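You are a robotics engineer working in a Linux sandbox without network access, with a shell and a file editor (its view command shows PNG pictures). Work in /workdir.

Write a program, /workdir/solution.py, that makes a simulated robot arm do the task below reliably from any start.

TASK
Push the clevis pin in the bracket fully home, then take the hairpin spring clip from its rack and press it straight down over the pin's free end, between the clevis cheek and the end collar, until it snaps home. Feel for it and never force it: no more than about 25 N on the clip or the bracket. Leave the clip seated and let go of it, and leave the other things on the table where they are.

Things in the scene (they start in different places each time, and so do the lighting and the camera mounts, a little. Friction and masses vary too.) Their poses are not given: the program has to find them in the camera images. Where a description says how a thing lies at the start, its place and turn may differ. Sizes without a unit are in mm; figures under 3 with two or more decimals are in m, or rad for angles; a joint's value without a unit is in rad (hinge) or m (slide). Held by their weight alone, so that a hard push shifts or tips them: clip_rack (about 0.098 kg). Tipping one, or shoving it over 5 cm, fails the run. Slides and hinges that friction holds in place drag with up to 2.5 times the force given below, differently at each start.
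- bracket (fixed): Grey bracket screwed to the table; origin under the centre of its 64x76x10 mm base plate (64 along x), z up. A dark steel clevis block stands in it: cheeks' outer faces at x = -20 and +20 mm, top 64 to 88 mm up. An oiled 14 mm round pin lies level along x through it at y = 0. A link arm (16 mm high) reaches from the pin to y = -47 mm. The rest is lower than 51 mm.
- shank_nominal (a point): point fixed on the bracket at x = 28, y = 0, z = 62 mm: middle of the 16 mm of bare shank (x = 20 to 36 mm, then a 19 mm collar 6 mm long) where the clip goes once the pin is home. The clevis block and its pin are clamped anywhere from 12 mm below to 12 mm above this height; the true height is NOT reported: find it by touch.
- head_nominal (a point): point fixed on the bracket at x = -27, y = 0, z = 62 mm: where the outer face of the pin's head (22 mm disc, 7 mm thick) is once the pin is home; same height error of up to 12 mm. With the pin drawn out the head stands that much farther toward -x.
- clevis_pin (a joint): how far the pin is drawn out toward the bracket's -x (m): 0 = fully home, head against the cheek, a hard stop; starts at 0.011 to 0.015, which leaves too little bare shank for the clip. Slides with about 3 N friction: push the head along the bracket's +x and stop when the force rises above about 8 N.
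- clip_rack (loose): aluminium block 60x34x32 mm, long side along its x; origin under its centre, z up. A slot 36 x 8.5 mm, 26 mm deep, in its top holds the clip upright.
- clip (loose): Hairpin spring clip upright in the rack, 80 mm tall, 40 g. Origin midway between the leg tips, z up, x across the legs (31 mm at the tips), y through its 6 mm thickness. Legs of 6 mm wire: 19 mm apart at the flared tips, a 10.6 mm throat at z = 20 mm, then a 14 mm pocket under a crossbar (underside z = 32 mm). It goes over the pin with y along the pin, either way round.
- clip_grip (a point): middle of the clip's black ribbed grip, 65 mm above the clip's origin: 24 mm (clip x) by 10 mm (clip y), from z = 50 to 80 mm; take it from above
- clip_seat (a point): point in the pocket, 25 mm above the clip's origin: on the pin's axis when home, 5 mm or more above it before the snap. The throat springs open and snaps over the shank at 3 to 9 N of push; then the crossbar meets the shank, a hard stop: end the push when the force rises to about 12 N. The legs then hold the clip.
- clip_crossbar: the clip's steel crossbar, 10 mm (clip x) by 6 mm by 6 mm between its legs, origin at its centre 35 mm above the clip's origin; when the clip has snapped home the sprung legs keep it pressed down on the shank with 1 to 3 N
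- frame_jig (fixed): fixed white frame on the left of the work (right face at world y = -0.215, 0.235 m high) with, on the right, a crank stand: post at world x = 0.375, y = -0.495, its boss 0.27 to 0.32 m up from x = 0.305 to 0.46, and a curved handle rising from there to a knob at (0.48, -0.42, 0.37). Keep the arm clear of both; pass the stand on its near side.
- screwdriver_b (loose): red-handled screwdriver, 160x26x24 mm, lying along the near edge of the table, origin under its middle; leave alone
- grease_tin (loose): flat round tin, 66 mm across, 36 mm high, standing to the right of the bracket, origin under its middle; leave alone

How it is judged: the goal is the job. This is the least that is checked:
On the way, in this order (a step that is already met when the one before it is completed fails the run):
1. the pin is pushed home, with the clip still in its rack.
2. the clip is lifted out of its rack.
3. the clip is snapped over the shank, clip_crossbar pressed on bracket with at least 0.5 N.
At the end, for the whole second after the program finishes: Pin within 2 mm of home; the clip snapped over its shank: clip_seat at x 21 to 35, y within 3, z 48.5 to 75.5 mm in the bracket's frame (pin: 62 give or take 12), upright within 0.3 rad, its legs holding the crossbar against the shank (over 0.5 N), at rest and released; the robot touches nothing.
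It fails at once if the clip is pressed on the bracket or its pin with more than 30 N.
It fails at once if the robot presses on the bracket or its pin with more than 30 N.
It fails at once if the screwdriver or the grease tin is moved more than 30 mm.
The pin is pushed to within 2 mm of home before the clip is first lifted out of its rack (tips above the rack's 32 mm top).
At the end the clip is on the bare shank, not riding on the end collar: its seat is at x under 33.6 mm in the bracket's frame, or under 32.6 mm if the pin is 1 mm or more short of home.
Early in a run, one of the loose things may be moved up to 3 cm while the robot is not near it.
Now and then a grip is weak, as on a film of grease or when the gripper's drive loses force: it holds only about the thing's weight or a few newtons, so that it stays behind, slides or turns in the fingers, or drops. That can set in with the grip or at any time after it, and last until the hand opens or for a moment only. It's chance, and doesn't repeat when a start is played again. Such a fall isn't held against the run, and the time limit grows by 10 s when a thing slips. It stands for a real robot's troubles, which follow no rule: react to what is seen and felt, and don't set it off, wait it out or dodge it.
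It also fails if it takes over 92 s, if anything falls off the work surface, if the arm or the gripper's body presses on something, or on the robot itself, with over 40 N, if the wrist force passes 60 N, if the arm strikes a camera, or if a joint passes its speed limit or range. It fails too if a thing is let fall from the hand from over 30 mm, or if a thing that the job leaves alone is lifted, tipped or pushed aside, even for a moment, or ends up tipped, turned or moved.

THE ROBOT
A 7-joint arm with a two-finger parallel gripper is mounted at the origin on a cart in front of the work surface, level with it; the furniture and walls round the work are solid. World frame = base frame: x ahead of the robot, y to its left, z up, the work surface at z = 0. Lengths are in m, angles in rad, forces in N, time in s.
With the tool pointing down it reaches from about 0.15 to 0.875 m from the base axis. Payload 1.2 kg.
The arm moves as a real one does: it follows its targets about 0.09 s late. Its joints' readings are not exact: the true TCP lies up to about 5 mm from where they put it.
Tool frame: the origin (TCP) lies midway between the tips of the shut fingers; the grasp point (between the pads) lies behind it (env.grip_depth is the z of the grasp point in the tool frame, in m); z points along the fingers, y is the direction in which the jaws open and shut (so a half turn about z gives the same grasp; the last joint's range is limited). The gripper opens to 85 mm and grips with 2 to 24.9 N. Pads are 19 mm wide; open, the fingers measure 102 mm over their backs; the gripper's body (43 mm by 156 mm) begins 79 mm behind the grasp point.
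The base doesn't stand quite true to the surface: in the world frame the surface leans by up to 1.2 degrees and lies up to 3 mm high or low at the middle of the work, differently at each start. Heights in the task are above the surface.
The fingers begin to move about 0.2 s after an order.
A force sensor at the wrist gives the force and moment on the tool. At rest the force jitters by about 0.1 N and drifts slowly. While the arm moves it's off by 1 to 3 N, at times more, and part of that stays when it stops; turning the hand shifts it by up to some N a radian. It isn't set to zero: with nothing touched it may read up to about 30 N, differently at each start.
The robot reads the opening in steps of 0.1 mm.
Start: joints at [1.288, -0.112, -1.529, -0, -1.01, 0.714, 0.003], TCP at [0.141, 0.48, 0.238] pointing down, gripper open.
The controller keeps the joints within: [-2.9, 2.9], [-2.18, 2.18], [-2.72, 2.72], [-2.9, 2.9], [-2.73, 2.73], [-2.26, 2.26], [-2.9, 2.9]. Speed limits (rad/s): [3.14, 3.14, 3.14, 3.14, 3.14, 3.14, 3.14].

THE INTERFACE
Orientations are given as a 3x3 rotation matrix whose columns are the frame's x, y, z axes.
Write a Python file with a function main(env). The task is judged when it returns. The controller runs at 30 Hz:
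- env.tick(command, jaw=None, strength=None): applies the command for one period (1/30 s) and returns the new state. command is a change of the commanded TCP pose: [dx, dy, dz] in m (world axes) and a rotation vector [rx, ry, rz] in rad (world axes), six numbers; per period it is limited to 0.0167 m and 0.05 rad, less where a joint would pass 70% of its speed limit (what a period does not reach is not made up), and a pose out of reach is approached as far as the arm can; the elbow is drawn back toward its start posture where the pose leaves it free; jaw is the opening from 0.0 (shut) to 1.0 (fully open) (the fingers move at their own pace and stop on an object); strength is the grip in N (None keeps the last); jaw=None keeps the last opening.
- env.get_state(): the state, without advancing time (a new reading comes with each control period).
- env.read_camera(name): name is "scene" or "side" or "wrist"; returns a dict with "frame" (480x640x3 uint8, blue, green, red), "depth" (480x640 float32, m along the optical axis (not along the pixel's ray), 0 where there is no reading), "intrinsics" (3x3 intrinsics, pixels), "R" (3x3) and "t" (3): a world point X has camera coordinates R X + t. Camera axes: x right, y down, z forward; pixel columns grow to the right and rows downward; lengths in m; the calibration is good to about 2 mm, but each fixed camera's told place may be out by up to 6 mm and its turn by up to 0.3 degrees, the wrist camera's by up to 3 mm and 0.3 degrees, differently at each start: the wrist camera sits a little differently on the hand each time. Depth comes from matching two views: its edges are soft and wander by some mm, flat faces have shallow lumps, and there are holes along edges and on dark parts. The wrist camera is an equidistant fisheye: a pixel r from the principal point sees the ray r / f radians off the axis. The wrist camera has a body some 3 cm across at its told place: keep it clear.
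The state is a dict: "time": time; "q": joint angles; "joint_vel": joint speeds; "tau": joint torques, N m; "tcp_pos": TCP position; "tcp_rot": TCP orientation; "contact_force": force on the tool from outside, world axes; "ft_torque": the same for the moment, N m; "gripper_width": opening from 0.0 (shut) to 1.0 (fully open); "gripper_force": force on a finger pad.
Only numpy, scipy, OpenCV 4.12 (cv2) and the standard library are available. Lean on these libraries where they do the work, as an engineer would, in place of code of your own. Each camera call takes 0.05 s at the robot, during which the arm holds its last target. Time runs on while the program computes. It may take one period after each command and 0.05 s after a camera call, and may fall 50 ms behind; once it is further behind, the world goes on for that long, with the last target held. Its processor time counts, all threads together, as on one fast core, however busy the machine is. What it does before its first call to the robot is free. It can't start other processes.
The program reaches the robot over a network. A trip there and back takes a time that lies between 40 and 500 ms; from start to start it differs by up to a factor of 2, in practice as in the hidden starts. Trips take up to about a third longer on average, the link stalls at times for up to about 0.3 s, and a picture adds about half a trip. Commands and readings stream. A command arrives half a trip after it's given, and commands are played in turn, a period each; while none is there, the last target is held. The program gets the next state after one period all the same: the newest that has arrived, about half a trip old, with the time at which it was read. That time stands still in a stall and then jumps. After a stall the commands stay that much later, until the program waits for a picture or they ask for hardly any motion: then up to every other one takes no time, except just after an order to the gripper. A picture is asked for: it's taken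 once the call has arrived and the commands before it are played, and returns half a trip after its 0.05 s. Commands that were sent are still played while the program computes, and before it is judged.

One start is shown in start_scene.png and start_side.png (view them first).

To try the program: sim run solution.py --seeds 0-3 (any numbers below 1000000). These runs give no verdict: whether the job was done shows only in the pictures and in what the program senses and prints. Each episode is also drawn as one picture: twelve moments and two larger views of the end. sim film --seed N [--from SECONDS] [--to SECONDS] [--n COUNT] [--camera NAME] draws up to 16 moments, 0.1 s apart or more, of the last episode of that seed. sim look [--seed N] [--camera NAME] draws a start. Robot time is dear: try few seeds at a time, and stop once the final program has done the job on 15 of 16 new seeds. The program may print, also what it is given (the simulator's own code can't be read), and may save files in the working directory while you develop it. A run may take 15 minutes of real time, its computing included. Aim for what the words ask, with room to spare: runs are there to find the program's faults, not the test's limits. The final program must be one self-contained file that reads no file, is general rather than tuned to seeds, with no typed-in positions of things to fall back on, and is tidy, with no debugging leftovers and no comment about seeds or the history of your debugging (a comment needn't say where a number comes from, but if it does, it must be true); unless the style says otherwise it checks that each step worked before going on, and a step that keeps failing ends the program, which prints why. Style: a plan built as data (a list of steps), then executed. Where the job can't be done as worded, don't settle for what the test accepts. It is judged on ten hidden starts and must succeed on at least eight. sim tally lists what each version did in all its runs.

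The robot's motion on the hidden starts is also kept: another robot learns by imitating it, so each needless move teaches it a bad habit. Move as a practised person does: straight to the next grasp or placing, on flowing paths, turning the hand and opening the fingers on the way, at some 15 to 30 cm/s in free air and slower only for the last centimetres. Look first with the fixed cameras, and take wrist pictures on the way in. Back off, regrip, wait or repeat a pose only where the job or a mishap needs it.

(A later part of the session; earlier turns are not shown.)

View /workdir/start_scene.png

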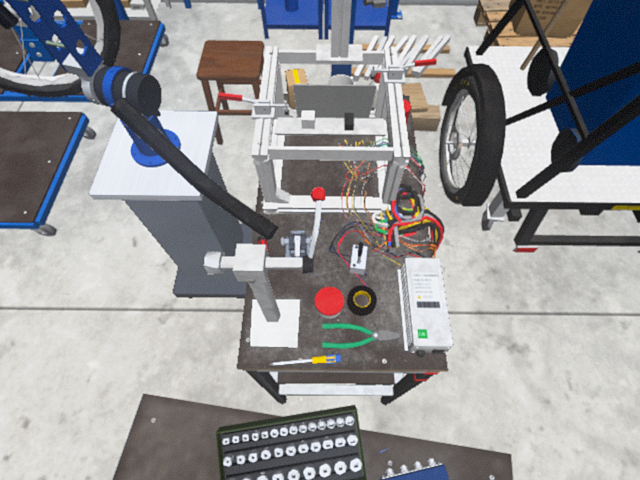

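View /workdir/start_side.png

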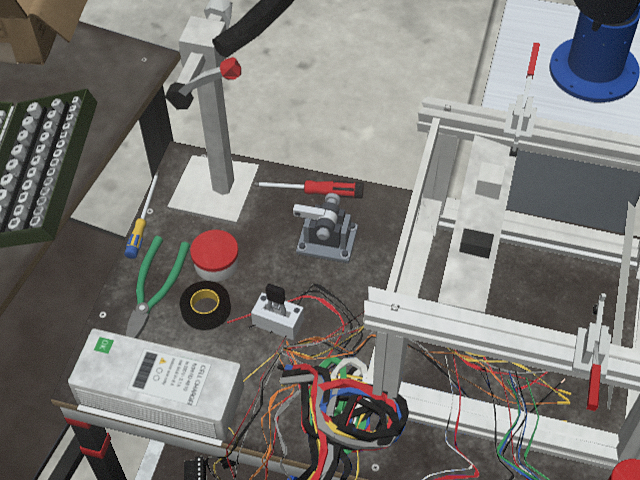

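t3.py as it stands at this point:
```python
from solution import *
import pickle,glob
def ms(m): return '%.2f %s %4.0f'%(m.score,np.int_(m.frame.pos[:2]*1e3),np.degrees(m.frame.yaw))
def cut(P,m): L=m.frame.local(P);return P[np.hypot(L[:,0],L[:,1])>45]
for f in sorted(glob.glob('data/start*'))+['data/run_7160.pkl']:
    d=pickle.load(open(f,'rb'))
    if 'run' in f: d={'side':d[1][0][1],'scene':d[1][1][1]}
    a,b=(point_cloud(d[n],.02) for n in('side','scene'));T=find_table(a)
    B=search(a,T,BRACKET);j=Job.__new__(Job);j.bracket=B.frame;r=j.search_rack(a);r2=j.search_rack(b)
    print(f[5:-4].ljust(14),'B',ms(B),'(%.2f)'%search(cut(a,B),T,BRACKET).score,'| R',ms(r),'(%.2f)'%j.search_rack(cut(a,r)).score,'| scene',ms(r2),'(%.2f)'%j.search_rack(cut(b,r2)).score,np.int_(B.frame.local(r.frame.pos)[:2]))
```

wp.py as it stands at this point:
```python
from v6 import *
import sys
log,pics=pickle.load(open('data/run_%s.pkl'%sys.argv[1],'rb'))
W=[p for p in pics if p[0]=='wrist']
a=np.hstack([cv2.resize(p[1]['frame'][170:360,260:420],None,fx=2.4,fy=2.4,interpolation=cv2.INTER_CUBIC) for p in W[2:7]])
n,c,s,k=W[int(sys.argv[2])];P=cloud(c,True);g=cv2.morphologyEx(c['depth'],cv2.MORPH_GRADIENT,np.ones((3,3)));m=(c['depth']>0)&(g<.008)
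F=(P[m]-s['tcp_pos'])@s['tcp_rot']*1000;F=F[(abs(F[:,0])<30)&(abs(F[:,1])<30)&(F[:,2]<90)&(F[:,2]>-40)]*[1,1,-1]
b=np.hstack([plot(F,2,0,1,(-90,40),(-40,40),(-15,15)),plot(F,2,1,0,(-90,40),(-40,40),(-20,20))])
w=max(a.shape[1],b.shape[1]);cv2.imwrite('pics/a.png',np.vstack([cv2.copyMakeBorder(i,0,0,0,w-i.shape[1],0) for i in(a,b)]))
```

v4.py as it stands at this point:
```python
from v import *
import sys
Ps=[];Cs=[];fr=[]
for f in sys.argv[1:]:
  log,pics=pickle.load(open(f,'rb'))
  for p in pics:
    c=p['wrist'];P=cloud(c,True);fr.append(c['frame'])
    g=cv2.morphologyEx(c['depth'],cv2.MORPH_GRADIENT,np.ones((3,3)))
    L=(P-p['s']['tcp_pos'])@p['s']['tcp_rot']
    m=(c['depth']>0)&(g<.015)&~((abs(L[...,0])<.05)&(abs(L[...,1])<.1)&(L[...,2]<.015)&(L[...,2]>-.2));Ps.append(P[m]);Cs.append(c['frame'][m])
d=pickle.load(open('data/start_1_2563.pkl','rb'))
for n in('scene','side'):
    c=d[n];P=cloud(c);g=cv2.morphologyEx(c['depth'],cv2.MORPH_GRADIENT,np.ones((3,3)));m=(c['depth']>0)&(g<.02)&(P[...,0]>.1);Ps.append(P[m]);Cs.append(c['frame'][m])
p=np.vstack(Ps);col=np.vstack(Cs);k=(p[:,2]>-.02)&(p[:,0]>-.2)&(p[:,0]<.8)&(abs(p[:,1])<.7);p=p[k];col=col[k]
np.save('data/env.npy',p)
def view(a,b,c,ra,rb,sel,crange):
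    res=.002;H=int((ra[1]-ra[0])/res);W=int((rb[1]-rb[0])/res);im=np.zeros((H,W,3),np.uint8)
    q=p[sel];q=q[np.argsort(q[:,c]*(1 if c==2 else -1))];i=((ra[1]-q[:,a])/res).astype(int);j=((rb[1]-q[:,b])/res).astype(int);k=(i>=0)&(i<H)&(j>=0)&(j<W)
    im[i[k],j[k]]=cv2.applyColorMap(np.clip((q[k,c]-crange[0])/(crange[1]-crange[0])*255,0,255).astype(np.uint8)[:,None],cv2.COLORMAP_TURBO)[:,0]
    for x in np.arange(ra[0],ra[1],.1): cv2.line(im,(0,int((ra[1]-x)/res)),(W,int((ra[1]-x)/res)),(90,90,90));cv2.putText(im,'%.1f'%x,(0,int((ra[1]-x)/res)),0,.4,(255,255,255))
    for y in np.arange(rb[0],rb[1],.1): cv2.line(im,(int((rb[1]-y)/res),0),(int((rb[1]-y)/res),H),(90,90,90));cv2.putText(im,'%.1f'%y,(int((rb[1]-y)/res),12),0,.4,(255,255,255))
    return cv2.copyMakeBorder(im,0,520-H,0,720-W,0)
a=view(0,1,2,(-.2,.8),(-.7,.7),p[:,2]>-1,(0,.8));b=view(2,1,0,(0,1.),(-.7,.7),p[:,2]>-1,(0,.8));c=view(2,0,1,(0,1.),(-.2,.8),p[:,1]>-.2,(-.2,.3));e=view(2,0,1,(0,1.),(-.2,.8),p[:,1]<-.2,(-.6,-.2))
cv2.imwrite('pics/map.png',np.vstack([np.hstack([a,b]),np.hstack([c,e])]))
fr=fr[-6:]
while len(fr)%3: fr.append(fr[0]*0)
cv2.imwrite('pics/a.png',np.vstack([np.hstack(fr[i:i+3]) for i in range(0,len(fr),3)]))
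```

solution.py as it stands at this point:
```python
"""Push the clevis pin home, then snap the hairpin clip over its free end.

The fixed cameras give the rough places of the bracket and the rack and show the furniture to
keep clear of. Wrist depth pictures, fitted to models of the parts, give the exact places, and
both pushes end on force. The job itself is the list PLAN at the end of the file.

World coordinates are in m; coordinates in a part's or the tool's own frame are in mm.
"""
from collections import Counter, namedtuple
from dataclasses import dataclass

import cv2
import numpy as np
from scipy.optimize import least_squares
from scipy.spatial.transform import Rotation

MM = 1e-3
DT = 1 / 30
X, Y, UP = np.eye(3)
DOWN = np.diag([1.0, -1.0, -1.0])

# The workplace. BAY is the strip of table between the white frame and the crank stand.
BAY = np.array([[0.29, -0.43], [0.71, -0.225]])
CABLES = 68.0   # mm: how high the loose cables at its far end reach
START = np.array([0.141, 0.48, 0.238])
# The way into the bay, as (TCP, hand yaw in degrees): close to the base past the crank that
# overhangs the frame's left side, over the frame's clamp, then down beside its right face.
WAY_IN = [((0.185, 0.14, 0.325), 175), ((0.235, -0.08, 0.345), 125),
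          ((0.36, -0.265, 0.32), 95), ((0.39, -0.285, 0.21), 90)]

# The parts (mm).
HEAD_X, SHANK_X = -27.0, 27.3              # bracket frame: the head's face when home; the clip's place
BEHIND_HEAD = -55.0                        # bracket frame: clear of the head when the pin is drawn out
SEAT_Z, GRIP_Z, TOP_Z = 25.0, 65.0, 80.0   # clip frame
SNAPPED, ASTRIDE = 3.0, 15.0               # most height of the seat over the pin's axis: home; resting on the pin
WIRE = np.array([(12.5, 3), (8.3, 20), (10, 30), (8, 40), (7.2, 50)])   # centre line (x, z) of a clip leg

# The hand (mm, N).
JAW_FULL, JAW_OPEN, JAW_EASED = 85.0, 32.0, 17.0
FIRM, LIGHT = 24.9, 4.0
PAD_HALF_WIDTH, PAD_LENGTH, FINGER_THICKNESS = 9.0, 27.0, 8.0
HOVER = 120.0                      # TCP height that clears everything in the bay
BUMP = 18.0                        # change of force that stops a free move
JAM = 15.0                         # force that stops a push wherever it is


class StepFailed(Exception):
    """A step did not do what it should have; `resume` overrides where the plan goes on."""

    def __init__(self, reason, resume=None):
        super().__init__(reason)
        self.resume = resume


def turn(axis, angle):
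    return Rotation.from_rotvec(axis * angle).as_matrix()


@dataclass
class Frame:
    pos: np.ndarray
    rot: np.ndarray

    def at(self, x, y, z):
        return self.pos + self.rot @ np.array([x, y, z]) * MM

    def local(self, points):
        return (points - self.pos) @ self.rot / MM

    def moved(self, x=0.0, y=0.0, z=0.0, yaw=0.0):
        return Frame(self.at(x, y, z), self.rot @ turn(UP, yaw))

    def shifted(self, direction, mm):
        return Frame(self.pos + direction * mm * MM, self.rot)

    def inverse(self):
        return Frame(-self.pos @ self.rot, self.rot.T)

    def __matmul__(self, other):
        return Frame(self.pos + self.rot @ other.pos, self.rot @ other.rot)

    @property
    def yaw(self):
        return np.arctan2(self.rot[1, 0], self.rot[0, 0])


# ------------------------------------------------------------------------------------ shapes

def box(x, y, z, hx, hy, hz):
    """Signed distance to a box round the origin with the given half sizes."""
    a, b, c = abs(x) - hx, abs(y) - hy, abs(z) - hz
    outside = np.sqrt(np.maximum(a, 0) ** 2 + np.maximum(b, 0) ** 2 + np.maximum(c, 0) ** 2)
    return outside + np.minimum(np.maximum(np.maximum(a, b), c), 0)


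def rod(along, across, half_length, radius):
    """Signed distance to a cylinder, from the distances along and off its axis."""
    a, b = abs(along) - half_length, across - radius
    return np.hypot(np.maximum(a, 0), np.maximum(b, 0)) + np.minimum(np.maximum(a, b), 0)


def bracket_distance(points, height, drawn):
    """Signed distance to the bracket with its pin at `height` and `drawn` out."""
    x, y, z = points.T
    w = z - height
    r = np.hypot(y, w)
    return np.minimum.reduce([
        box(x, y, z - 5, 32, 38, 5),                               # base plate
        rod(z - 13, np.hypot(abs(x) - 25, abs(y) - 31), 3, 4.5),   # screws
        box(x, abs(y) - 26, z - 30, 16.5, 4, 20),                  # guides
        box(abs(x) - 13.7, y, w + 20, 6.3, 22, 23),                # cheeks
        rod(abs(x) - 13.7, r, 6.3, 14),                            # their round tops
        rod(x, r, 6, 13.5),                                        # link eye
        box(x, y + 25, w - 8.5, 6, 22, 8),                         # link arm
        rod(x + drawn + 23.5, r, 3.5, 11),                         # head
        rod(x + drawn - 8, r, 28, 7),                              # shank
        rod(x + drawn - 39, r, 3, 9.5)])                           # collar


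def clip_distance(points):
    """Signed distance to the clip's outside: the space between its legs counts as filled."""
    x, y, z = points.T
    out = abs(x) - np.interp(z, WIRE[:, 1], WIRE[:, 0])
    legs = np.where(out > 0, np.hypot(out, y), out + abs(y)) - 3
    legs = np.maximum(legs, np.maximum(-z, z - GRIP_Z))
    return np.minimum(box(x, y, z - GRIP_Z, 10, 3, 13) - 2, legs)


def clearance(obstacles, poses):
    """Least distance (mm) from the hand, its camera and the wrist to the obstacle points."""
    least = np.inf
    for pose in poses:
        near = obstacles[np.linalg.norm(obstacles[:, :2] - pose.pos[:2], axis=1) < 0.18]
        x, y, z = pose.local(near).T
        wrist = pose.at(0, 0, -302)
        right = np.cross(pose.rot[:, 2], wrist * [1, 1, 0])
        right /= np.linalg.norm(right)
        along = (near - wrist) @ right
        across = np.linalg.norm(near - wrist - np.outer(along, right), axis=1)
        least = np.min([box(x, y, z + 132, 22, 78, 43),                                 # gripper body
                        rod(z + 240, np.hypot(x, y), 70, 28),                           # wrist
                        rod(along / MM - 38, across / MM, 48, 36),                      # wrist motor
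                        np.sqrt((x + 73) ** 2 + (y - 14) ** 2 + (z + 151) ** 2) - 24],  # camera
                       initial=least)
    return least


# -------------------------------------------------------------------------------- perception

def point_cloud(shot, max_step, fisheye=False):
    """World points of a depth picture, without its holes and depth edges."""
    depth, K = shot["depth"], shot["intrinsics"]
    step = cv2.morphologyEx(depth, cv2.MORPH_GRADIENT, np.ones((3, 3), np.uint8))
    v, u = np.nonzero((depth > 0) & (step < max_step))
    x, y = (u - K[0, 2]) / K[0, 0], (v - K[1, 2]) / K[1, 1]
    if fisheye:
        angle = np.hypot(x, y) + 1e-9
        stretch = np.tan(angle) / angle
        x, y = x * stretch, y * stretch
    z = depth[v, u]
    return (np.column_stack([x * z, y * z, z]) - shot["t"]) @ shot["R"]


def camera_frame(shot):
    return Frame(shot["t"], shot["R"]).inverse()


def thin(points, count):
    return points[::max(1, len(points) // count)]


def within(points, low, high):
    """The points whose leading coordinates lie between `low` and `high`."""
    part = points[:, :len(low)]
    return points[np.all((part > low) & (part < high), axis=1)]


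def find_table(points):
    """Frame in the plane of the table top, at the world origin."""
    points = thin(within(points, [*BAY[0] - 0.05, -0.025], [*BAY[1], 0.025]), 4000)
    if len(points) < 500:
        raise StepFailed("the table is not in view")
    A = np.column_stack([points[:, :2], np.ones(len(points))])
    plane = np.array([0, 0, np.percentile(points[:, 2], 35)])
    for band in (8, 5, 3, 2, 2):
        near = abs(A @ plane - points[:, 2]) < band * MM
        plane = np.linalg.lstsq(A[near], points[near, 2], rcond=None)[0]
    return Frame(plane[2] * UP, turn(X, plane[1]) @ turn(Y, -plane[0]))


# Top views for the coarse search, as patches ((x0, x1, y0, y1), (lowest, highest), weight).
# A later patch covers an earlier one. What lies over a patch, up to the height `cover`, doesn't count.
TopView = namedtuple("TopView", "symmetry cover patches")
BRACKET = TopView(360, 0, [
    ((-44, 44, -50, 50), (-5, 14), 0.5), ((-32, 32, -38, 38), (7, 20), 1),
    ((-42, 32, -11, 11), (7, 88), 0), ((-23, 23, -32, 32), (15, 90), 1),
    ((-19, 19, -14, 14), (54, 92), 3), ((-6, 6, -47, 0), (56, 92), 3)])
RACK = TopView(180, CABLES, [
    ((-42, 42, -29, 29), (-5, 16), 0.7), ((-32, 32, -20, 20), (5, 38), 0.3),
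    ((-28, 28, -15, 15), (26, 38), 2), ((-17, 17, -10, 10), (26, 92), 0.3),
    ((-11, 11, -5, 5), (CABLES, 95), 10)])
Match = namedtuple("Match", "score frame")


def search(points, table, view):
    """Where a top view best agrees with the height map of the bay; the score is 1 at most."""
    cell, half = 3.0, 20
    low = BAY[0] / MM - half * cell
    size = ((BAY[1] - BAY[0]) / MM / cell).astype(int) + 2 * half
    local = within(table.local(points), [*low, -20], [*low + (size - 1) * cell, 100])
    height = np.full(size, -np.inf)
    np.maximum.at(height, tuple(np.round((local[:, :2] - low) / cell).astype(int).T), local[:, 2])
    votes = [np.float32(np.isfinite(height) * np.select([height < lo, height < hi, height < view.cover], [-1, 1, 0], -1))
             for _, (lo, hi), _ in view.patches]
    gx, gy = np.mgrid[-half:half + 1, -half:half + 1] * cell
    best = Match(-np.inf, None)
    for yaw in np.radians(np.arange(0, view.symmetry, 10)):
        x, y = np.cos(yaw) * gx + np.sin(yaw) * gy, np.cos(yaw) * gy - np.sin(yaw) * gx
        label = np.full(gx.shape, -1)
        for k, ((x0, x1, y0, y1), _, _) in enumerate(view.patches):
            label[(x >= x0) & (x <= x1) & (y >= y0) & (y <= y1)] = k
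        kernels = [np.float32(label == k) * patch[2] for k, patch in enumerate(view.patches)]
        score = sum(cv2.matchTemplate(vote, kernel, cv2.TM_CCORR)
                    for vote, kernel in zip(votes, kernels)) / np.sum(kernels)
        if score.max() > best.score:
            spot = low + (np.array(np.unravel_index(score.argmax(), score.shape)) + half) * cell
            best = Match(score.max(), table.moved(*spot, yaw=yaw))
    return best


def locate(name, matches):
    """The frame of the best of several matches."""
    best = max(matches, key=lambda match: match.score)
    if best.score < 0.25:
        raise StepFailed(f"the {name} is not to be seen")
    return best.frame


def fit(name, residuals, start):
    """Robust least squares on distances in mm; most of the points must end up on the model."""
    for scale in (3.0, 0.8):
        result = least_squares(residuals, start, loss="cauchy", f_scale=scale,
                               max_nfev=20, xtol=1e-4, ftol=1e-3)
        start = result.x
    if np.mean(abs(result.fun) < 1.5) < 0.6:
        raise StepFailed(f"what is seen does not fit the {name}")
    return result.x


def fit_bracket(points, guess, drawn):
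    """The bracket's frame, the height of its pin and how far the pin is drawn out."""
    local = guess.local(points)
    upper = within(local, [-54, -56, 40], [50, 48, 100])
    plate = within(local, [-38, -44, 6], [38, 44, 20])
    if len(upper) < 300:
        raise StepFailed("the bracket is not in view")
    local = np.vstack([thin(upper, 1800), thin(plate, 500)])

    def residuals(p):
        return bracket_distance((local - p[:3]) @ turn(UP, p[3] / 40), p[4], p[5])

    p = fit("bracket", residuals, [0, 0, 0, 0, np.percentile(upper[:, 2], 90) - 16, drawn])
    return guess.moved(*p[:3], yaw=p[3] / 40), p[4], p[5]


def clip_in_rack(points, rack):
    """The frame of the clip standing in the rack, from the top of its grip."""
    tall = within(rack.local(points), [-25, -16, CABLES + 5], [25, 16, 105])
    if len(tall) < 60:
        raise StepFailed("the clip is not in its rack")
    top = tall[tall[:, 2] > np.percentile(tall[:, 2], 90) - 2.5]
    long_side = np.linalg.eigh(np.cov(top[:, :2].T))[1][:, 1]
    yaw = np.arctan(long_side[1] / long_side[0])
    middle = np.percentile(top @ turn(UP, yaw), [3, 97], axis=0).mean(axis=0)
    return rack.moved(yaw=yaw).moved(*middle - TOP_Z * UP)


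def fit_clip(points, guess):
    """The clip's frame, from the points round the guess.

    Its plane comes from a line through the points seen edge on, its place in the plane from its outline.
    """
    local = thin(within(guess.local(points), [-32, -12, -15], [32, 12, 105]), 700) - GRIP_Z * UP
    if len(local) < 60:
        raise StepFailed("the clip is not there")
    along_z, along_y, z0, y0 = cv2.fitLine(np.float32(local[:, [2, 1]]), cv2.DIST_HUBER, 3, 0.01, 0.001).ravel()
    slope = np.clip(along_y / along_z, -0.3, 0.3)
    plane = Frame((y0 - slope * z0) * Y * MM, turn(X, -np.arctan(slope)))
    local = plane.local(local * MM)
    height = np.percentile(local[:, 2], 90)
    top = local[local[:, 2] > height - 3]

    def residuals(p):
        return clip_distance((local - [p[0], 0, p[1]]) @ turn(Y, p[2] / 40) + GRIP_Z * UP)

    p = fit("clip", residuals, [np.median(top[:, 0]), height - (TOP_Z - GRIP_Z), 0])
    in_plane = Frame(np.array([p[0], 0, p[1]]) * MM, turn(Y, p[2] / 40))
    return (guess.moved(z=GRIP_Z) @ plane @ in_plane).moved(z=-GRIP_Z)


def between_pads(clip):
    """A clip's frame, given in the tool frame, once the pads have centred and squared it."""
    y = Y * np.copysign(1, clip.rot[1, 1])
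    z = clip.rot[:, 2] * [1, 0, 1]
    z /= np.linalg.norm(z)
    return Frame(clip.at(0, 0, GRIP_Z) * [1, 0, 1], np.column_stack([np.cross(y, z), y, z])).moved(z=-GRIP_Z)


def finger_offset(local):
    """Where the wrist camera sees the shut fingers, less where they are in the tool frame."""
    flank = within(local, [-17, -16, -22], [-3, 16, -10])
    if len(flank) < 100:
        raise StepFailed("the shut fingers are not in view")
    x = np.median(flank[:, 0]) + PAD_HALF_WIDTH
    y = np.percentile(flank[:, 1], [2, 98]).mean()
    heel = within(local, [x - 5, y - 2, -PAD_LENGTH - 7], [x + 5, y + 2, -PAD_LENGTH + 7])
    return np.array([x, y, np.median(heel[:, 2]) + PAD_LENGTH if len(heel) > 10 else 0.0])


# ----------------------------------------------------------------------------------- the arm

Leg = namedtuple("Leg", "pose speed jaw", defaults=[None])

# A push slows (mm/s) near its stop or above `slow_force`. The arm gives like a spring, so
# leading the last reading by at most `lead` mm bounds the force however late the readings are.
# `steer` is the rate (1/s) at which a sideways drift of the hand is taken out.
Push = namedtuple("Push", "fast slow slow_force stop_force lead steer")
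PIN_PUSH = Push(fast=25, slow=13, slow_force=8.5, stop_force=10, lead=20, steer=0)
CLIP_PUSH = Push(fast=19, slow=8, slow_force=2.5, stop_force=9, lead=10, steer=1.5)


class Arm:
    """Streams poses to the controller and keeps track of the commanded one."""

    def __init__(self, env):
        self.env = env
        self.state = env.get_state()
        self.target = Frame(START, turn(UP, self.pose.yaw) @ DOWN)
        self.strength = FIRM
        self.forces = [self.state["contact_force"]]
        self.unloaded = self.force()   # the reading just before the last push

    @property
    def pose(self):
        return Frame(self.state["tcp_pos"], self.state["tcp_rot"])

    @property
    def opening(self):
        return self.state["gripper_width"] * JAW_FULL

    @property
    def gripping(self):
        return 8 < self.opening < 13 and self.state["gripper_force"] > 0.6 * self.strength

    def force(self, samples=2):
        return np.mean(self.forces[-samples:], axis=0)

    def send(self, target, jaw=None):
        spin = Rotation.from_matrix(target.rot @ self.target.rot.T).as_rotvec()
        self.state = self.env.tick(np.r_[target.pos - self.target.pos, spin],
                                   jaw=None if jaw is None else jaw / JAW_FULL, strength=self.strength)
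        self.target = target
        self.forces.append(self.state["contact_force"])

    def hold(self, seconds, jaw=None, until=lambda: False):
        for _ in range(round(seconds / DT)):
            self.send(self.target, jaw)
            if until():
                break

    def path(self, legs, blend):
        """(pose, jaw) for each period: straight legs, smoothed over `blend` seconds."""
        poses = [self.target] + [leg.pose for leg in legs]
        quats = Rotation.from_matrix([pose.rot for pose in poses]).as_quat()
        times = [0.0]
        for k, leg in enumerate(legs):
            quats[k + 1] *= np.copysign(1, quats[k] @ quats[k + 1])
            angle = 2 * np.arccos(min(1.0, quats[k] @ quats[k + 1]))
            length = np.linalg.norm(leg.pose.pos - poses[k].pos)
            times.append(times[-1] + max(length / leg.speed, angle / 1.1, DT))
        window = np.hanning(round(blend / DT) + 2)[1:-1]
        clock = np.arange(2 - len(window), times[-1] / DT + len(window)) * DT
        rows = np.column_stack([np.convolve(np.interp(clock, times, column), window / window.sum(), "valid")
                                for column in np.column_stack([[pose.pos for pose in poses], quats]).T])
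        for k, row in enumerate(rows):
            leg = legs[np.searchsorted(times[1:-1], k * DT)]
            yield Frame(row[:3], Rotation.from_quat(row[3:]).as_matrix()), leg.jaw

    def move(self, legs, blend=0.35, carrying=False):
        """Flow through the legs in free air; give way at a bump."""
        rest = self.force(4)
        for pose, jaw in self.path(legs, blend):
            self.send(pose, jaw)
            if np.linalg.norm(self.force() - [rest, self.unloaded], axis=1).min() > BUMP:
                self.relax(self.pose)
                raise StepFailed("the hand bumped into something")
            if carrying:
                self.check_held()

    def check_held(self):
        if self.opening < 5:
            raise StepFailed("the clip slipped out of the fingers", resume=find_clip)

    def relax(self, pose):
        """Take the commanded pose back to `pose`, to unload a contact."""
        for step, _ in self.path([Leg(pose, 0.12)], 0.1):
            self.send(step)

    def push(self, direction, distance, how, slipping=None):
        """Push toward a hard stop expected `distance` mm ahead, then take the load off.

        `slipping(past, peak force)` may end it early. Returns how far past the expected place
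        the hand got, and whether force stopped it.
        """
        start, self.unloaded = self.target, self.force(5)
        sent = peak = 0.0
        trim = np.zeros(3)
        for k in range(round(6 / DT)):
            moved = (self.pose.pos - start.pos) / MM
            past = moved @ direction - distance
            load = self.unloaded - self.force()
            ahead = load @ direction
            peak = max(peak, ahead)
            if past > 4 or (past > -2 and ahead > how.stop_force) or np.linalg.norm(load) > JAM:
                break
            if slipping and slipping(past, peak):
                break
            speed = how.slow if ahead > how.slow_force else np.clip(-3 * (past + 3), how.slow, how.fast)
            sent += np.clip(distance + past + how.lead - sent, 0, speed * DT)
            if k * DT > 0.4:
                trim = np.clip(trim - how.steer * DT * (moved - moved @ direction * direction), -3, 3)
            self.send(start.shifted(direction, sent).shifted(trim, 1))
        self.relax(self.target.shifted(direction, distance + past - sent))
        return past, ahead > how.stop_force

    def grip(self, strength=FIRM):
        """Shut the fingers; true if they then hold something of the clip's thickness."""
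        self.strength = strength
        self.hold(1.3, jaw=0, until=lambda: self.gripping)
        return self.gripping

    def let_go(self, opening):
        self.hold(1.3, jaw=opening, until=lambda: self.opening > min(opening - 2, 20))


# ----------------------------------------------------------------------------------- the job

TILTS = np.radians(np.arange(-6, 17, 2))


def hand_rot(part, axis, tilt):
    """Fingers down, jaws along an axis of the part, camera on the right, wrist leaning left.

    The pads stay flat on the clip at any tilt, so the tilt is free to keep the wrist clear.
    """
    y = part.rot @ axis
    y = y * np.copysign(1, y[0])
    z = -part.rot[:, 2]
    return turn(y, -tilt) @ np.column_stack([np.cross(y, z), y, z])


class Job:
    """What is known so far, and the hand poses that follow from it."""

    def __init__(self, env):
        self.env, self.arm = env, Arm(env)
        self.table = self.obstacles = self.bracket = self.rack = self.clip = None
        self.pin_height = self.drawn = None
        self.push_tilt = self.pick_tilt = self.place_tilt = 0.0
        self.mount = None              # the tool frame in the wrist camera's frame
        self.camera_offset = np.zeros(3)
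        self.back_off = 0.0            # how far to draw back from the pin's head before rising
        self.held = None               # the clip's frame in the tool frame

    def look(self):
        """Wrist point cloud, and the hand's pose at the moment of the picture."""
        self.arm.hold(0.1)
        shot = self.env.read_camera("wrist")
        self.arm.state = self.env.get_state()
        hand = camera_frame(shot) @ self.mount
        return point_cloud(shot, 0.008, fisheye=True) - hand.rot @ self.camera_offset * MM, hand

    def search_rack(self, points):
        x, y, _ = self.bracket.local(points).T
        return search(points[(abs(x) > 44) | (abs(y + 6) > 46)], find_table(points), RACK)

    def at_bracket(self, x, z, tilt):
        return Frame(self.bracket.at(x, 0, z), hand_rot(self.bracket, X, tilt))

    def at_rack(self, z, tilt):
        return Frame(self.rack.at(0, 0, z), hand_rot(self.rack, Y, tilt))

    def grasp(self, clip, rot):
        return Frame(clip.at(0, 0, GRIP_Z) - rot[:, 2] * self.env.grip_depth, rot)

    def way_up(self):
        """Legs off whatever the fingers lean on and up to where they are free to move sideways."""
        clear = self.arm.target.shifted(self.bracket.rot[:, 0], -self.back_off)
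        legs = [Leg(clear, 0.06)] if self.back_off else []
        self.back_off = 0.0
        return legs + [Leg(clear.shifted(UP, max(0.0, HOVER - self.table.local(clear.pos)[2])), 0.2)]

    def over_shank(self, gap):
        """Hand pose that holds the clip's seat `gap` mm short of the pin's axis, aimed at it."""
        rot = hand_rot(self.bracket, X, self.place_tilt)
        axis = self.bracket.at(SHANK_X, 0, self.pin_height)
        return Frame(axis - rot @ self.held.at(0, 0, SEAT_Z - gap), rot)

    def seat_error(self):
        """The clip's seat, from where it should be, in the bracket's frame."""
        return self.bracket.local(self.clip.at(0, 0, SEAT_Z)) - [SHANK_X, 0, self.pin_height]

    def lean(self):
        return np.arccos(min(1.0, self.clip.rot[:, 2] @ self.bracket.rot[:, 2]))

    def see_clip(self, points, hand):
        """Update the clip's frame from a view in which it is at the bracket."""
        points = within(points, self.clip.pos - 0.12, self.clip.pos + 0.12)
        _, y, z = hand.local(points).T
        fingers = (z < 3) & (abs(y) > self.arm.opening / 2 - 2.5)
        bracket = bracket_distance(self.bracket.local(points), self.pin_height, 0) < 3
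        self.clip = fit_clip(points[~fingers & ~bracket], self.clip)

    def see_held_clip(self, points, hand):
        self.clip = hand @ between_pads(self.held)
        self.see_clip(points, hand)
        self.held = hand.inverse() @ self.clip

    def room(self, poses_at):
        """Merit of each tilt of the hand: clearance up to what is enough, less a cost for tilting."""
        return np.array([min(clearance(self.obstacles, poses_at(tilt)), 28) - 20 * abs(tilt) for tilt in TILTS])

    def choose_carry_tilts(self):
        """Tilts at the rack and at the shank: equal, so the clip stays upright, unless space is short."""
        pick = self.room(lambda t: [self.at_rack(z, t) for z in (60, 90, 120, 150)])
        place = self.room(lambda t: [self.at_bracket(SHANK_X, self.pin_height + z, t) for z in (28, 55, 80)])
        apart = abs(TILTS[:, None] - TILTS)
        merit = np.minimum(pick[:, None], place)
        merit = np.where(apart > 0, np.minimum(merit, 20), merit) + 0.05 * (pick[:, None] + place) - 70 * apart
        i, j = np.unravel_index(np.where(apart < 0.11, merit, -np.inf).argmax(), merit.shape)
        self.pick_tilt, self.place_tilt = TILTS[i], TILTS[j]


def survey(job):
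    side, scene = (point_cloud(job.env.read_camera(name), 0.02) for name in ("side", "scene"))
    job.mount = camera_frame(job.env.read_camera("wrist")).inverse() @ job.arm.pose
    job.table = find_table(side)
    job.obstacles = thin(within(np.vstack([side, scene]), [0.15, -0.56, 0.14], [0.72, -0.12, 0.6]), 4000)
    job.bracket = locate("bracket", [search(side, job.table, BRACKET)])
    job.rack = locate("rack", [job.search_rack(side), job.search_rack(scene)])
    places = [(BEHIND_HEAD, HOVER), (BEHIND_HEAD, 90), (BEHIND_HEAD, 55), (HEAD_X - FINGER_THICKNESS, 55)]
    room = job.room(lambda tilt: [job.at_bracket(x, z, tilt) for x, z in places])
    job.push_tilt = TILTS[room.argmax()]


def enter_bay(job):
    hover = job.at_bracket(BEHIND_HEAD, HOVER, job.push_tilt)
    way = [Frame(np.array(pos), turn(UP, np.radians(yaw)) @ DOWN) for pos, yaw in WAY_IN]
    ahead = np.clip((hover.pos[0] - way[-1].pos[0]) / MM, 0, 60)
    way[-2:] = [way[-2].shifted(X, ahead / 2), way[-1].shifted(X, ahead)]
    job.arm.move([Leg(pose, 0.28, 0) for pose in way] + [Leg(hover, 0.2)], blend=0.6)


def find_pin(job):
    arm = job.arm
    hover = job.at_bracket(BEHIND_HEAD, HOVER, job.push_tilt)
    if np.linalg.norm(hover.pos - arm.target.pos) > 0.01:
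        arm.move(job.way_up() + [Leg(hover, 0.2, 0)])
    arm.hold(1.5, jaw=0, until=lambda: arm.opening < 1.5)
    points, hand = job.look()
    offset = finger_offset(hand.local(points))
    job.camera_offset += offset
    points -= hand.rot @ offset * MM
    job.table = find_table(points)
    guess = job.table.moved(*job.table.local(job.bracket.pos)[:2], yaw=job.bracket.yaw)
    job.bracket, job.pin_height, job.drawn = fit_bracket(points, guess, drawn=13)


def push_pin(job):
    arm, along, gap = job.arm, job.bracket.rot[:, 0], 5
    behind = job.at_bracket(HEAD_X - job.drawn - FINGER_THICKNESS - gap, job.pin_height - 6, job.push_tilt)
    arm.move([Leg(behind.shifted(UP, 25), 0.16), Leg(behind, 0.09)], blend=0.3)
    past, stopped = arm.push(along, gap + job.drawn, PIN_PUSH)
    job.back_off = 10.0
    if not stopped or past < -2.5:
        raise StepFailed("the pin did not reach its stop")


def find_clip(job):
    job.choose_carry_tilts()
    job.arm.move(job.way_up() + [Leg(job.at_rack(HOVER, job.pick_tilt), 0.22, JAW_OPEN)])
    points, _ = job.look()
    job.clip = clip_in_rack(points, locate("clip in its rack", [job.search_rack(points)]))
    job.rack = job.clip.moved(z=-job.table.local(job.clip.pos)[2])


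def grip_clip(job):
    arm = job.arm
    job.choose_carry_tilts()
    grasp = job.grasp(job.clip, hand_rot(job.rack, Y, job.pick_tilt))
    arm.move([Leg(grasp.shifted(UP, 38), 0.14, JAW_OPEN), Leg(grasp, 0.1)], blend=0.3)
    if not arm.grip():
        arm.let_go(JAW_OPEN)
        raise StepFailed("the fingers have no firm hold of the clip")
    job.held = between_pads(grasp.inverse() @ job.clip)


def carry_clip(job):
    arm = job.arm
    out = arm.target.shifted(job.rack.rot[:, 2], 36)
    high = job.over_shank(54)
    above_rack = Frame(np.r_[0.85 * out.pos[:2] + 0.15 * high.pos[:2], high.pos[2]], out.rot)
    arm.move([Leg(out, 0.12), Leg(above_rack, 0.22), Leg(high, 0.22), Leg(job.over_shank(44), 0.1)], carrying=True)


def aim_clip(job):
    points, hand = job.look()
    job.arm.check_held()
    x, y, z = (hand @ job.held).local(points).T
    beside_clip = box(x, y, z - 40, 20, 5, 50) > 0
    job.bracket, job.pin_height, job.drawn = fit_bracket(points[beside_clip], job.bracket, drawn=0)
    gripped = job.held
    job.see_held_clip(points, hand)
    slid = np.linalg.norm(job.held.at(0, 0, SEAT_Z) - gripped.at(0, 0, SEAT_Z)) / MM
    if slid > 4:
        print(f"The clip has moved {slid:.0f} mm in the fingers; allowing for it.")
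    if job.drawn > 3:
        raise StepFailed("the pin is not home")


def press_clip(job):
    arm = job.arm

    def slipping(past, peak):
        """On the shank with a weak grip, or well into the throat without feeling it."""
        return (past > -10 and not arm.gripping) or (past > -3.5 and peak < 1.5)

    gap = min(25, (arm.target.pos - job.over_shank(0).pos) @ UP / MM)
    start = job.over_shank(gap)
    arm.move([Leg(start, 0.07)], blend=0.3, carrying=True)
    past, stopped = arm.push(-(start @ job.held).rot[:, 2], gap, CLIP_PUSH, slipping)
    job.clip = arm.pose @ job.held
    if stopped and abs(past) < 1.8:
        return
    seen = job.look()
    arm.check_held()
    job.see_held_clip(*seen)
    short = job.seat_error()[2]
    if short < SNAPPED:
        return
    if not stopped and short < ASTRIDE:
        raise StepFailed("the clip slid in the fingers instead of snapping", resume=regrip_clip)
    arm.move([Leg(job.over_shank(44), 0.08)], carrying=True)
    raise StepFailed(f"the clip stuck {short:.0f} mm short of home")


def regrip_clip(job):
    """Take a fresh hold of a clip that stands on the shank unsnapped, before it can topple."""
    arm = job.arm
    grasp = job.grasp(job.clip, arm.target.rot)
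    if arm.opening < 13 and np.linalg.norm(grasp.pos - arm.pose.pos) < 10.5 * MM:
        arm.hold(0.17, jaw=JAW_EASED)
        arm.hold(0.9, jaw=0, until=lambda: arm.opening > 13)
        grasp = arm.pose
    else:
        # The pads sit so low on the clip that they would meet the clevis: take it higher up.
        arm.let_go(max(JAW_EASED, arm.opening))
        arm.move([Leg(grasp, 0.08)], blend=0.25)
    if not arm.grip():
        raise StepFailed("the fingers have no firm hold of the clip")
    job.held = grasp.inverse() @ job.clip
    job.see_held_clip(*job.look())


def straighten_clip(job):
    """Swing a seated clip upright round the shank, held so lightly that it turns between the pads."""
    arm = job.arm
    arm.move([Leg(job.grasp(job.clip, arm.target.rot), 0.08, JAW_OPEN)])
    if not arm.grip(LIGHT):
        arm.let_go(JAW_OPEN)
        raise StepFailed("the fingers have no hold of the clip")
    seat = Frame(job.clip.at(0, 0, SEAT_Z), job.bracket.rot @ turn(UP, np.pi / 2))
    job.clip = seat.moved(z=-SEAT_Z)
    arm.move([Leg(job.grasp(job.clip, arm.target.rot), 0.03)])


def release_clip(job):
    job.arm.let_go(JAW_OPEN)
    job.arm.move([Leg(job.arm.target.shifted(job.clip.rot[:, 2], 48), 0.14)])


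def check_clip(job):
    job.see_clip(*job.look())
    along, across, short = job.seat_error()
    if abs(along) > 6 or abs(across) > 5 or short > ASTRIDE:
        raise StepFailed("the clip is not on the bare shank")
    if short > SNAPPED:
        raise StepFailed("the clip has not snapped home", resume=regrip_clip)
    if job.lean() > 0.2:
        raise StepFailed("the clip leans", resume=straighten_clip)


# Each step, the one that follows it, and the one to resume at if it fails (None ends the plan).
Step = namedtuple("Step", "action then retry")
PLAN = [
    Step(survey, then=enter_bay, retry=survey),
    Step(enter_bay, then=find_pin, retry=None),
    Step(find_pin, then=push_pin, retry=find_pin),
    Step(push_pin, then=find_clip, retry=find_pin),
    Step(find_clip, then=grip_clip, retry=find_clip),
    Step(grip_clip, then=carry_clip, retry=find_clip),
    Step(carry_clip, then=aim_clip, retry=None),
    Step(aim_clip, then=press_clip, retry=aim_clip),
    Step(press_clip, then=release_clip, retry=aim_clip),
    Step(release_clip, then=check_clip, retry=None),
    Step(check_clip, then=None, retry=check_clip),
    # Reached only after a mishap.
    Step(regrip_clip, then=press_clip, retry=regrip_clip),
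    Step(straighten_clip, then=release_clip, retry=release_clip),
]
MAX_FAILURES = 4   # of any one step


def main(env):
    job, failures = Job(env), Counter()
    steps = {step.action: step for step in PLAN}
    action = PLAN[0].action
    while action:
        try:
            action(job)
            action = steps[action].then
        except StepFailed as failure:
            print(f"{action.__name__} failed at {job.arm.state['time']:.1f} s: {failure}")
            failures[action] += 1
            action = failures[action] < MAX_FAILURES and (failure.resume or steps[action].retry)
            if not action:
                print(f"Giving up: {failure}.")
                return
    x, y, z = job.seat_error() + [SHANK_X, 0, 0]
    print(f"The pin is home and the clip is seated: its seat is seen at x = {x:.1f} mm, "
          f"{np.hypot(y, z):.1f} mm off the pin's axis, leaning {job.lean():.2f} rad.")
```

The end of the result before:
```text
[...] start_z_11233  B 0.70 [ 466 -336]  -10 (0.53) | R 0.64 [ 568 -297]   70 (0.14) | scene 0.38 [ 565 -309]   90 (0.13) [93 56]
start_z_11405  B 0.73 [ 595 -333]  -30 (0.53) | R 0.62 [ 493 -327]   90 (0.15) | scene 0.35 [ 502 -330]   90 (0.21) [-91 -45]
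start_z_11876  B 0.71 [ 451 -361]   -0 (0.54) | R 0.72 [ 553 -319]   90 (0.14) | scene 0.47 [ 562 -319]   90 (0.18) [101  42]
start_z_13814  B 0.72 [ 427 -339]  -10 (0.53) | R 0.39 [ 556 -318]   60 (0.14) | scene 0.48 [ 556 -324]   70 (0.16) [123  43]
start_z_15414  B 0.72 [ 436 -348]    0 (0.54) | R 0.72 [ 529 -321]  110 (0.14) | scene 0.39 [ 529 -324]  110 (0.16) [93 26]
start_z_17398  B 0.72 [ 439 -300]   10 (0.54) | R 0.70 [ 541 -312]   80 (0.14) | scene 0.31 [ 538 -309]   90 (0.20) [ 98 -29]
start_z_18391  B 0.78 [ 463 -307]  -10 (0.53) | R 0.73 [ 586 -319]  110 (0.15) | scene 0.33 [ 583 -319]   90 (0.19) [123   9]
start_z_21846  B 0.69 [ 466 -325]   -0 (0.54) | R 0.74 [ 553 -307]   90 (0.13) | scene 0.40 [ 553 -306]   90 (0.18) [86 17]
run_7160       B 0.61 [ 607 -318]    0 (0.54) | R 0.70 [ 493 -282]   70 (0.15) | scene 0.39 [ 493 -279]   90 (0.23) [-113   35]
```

```bash
cd /workdir; cat > t4.py <<'E'
from solution import *
import solution as S,pickle,glob
D=[];ims=[]
def cut(P,m): L=m.frame.local(P);return P[np.hypot(L[:,0],L[:,1])>55]
for f in sorted(glob.glob('data/start*'))+['data/run_7160.pkl']:
    d=pickle.load(open(f,'rb'))
    if 'run' in f: d={'side':d[1][0][1],'scene':d[1][1][1]}
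    a,b=(within(point_cloud(d[n],.02),[.2,-.52],[.8,-.14]) for n in('side','scene'));T=find_table(a);D.append((f,a,b,T,search(a,T,BRACKET)))
    if any(k in f for k in('01398','05959','13814','12916')): ims.append(cv2.resize(d['side']['frame'][130:400,170:430],None,fx=1.8,fy=1.8))
cv2.imwrite('pics/a.png',np.hstack(ims))
print([np.int_(search(cut(a,B),T,BRACKET).frame.pos*1e3) for f,a,b,T,B in D[:5]])
for name,V in {'a':[((-50,50,-56,50),(-5,30),1.2),((-32,32,-38,38),(5,24),1),((-46,32,-13,13),(7,88),0),((-23,23,-32,32),(15,90),1),((-19,19,-14,14),(50,95),3),((-6,6,-47,0),(52,95),3)],
 'b':[((-54,54,-58,54),(-5,36),1),((-32,32,-38,38),(5,30),1),((-54,34,-16,16),(7,88),0),((-23,23,-32,32),(15,90),1),((-19,19,-14,14),(50,95),4),((-6,6,-47,0),(52,95),4)],
 'c':[((-54,54,-58,54),(-5,45),1),((-32,32,-38,38),(5,36),1.5),((-54,34,-16,16),(7,88),0),((-23,23,-32,32),(15,90),1),((-19,19,-14,14),(50,95),6),((-6,6,-47,0),(52,95),6)]}.items():
    V=TopView(360,0,V);r=[]
    for f,a,b,T,B in D:
        m=search(a,T,V);r.append((m.score,m.score-search(cut(a,B),T,V).score,np.linalg.norm(m.frame.pos-B.frame.pos)*1e3,abs(np.degrees(m.frame.yaw-B.frame.yaw))))
    r=np.array(r);print(name,r.min(0).round(2),r.max(0).round(2),np.sort(r[:,1])[:5].round(2))
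old=RACK
for name,g in {'old':old.patches[-1],'sq5':((-5,5,-5,5),(68,95),12),'sq7':((-7,7,-7,7),(68,95),6)}.items():
    S.RACK=TopView(180,68,old.patches[:-1]+[g]);r=[]
    for f,a,b,T,B in D:
        j=Job.__new__(Job);j.bracket=B.frame;m=j.search_rack(a);m2=j.search_rack(b);w=max(m,m2,key=lambda m:m.score)
        r.append((w.score,w.score-max(j.search_rack(cut(a,w)).score,j.search_rack(cut(b,w)).score),np.degrees(m.frame.yaw),np.degrees(m2.frame.yaw),np.degrees(w.frame.yaw)))
    r=np.array(r);print(name,r.min(0).round(2),r.max(0).round(2));print(np.int_(r[:,4].round()/10))
E
python3 t4.py
```

View /workdir/pics/a.png

```text
[array([ 703, -394,    6]), array([ 697, -399,   -1]), array([ 700, -384,    2]), array([ 706, -388,   -3]), array([ 703, -390,    0])]
a [0.67 0.22 0.   0.  ] [ 0.79  0.36  6.71 10.  ] [0.22 0.24 0.25 0.25 0.25]
b [0.7  0.18 0.   0.  ] [ 0.82  0.31  6.71 10.  ] [0.18 0.18 0.19 0.19 0.19]
c [0.7  0.13 0.   0.  ] [ 0.83  0.27  6.71 10.  ] [0.13 0.14 0.15 0.16 0.17]
old [ 0.42  0.17 60.   70.   60.  ] [  0.79   0.63 160.   120.   160.  ]
[ 9  6 11  9 10 10  9  9 11 11  8 11 11 10  9  9  7  9  7  9 16  7 11  9
 11  9 11  9  9  9  8 11  8  7  9  9  7 11  8 11  9  7]
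sq5 [ 0.5   0.23 60.   60.   60.  ] [  0.81   0.59 130.   120.   130.  ]
[ 9  6 10 10 10 10  9 11 12 11  8 10 10 10  8 10  9  9  7 10 13  8 11  9
 11 10 12  9  9  9  8 12  8  8 10  9  8 11  8 12  9  7]
sq7 [ 0.44  0.23 60.   60.   60.  ] [  0.78   0.59 120.   120.   120.  ]
[ 9  6 11 11 11 10  9 11 12 11  9 11 11 10  7 10  8  9  7 10 12  7 11  9
 12 10 12  9  9  9  7 11  7  8 11  9  7 11  8 11  9  8]
```

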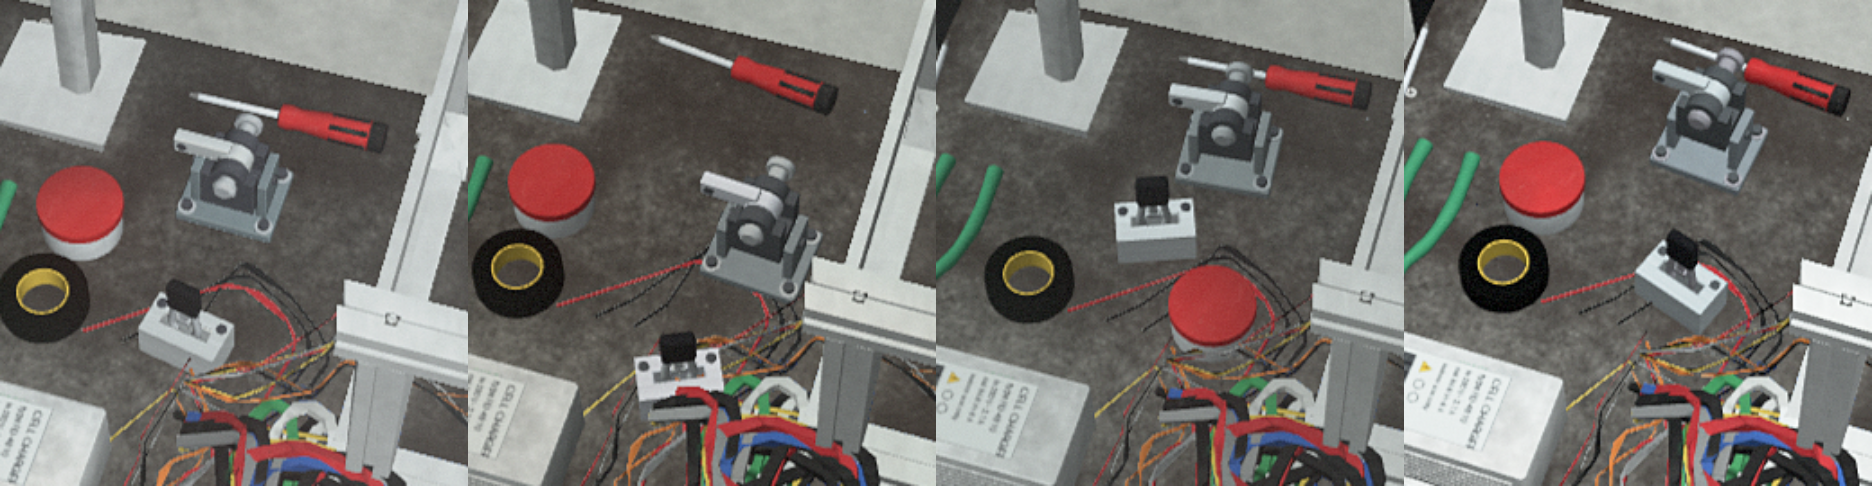

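```bash
cd /workdir; python3 - <<'E'
s=open('solution.py').read()
i=s.index("BRACKET = TopView");j=s.index("RACK = TopView(180")
s=s[:i]+'''BRACKET = TopView(360, 0, [
    ((-50, 50, -56, 50), (-5, 30), 1.2), ((-32, 32, -38, 38), (5, 24), 1),
    ((-46, 32, -13, 13), (7, 88), 0), ((-23, 23, -32, 32), (15, 90), 1),
    ((-19, 19, -14, 14), (50, 95), 3), ((-6, 6, -47, 0), (52, 95), 3)])
'''+s[j:]
s=s.replace("((-11, 11, -5, 5), (CABLES, 95), 10)","((-7, 7, -7, 7), (CABLES, 95), 6)")
open('solution.py','w').write(s)
E
cat > t5.py <<'E'
from solution import *
import solution as S,pickle,glob
class E:
    grip_depth=-.0115
    def get_state(s): return s.s
    def read_camera(s,n): return s.d[n] if n in s.d else s.d['side']
s0=pickle.load(open('data/start_1_2563.pkl','rb'))['s']
for f in sorted(glob.glob('data/start*')):
    e=E();e.s=s0;e.d=pickle.load(open(f,'rb'));j=Job(e);survey(j);j.pin_height=62;out=[]
    def mv(legs,blend=.35,carrying=False):
        P=[p for p,_ in j.arm.path(legs,blend)];j.arm.target=P[-1];out.append(clearance(j.obstacles,P[::3]))
    j.arm.move=mv;enter_bay(j)
    mv([Leg(j.at_bracket(-53,56,j.push_tilt),.1),Leg(j.at_bracket(-35,56,j.push_tilt),.1)]);j.back_off=10;j.choose_carry_tilts()
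    mv(j.way_up()+[Leg(j.at_rack(HOVER,j.pick_tilt),.22)]);j.clip=j.rack.moved(z=6);g=j.grasp(j.clip,hand_rot(j.rack,Y,j.pick_tilt));mv([Leg(g,.1)])
    j.held=between_pads(g.inverse()@j.clip);carry_clip(j);mv([Leg(j.over_shank(0),.1)])
    print(f[11:-4].ljust(8),np.int_(j.bracket.pos[:2]*1e3),np.int_(j.rack.pos[:2]*1e3),np.degrees([j.push_tilt,j.pick_tilt,j.place_tilt]).round().astype(int),np.int_(out),'<<<' if min(out)<12 else '')
E
python3 t5.py
```

```text
0_7777   [ 589 -310] [ 490 -352] [ 4 10 10] [30 30 35 22 22 29] 
1_2563   [ 430 -306] [ 574 -333] [6 2 2] [29 29 21 33 32 53] 
2_8483   [ 403 -348] [ 586 -285] [12  0  0] [24 32 13 13 13 15] 
3_631    [ 478 -331] [ 586 -298] [4 4 8] [46 35 27 24 24 27] 
x_00266  [ 436 -300] [ 535 -279] [ 2 -2 -2] [35 31 28 28 28 38] 
x_03913  [ 505 -294] [ 622 -294] [0 0 0] [30 30 37 42 41 38] 
x_03935  [ 376 -306] [ 517 -312] [12  4  4] [23 22 26 33 33 50] 
x_03951  [ 481 -331] [ 574 -343] [4 8 8] [44 29 25 38 37 27] 
x_04607  [ 469 -340] [ 613 -325] [8 8 8] [41 33 32 25 25 22] 
x_05430  [ 430 -363] [ 562 -279] [12  2  2] [21 28 15 14 13 11] <<<
x_06463  [ 451 -336] [ 601 -282] [8 4 4] [36 34 32 28 28 22] 
x_08670  [ 448 -333] [ 574 -303] [4 6 6] [34 30 27 22 22 21] 
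x_08808  [ 586 -300] [ 493 -288] [2 0 0] [30 27 33 26 26 45] 
x_10653  [ 484 -319] [ 580 -331] [4 6 6] [41 31 23 51 46 34] 
x_12916  [ 454 -345] [ 586 -345] [10  8  8] [35 36 38 61 45 32] 
x_19203  [ 499 -345] [ 616 -351] [ 6 10 10] [42 28 28 69 43 28] 
y_1631   [ 493 -295] [ 658 -295] [0 0 0] [43 48 39 43 43 33] 
z_00266  [ 490 -288] [ 565 -339] [0 6 6] [28 28 27 34 33 45] 
z_00863  [ 451 -352] [ 607 -298] [10  8 10] [35 27 31 24 24 22] 
z_01102  [ 469 -306] [ 565 -291] [2 2 2] [48 32 28 26 26 24] 
z_01398  [ 505 -288] [ 631 -309] [-6  0  0] [28 29 18 36 27 39] 
z_02187  [ 427 -358] [ 571 -349] [10  8  8] [31 36 32 49 28 29] 
z_02412  [ 571 -325] [ 475 -295] [6 0 0] [33 33 34 31 31 39] 
z_03554  [ 439 -315] [ 553 -276] [6 0 0] [38 35 28 28 28 33] 
z_04012  [ 409 -369] [ 652 -288] [16  4  8] [ 9  7 12 23 23 23] <<<
z_04195  [ 400 -300] [ 604 -285] [6 0 0] [32 27 27 30 29 52] 
z_05959  [ 424 -337] [ 514 -370] [10 16 16] [28 27 33 31 31 53] 
z_07512  [ 427 -288] [ 592 -300] [2 0 0] [36 29 30 56 46 45] 
z_09236  [ 604 -337] [ 508 -334] [0 8 8] [39 40 36 32 31 67] 
z_09432  [ 445 -294] [ 538 -351] [-4 12 12] [23 22 23 32 31 31] 
z_09518  [ 598 -318] [ 511 -324] [4 6 6] [30 30 36 31 31 53] 
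z_09884  [ 487 -292] [ 604 -325] [0 0 0] [46 44 23 49 41 38] 
z_10538  [ 475 -333] [ 622 -336] [ 6 10 10] [41 27 33 55 53 32] 
z_11233  [ 466 -339] [ 565 -297] [ 6 12 12] [39 28 32 27 27 27] 
z_11405  [ 595 -333] [ 493 -327] [0 6 6] [28 31 27 26 25 73] 
z_11876  [ 451 -361] [ 553 -319] [12 10 10] [39 33 38 43 42 27] 
z_13814  [ 427 -339] [ 556 -324] [8 2 2] [31 28 27 27 25 31] 
z_15414  [ 433 -348] [ 529 -321] [12  6  6] [31 34 35 33 32 33] 
z_17398  [ 442 -300] [ 541 -312] [2 2 2] [42 36 31 33 32 40] 
z_18391  [ 463 -307] [ 586 -319] [0 4 4] [39 37 32 36 36 32] 
z_21846  [ 466 -325] [ 550 -310] [4 6 6] [44 28 34 49 48 26]
```

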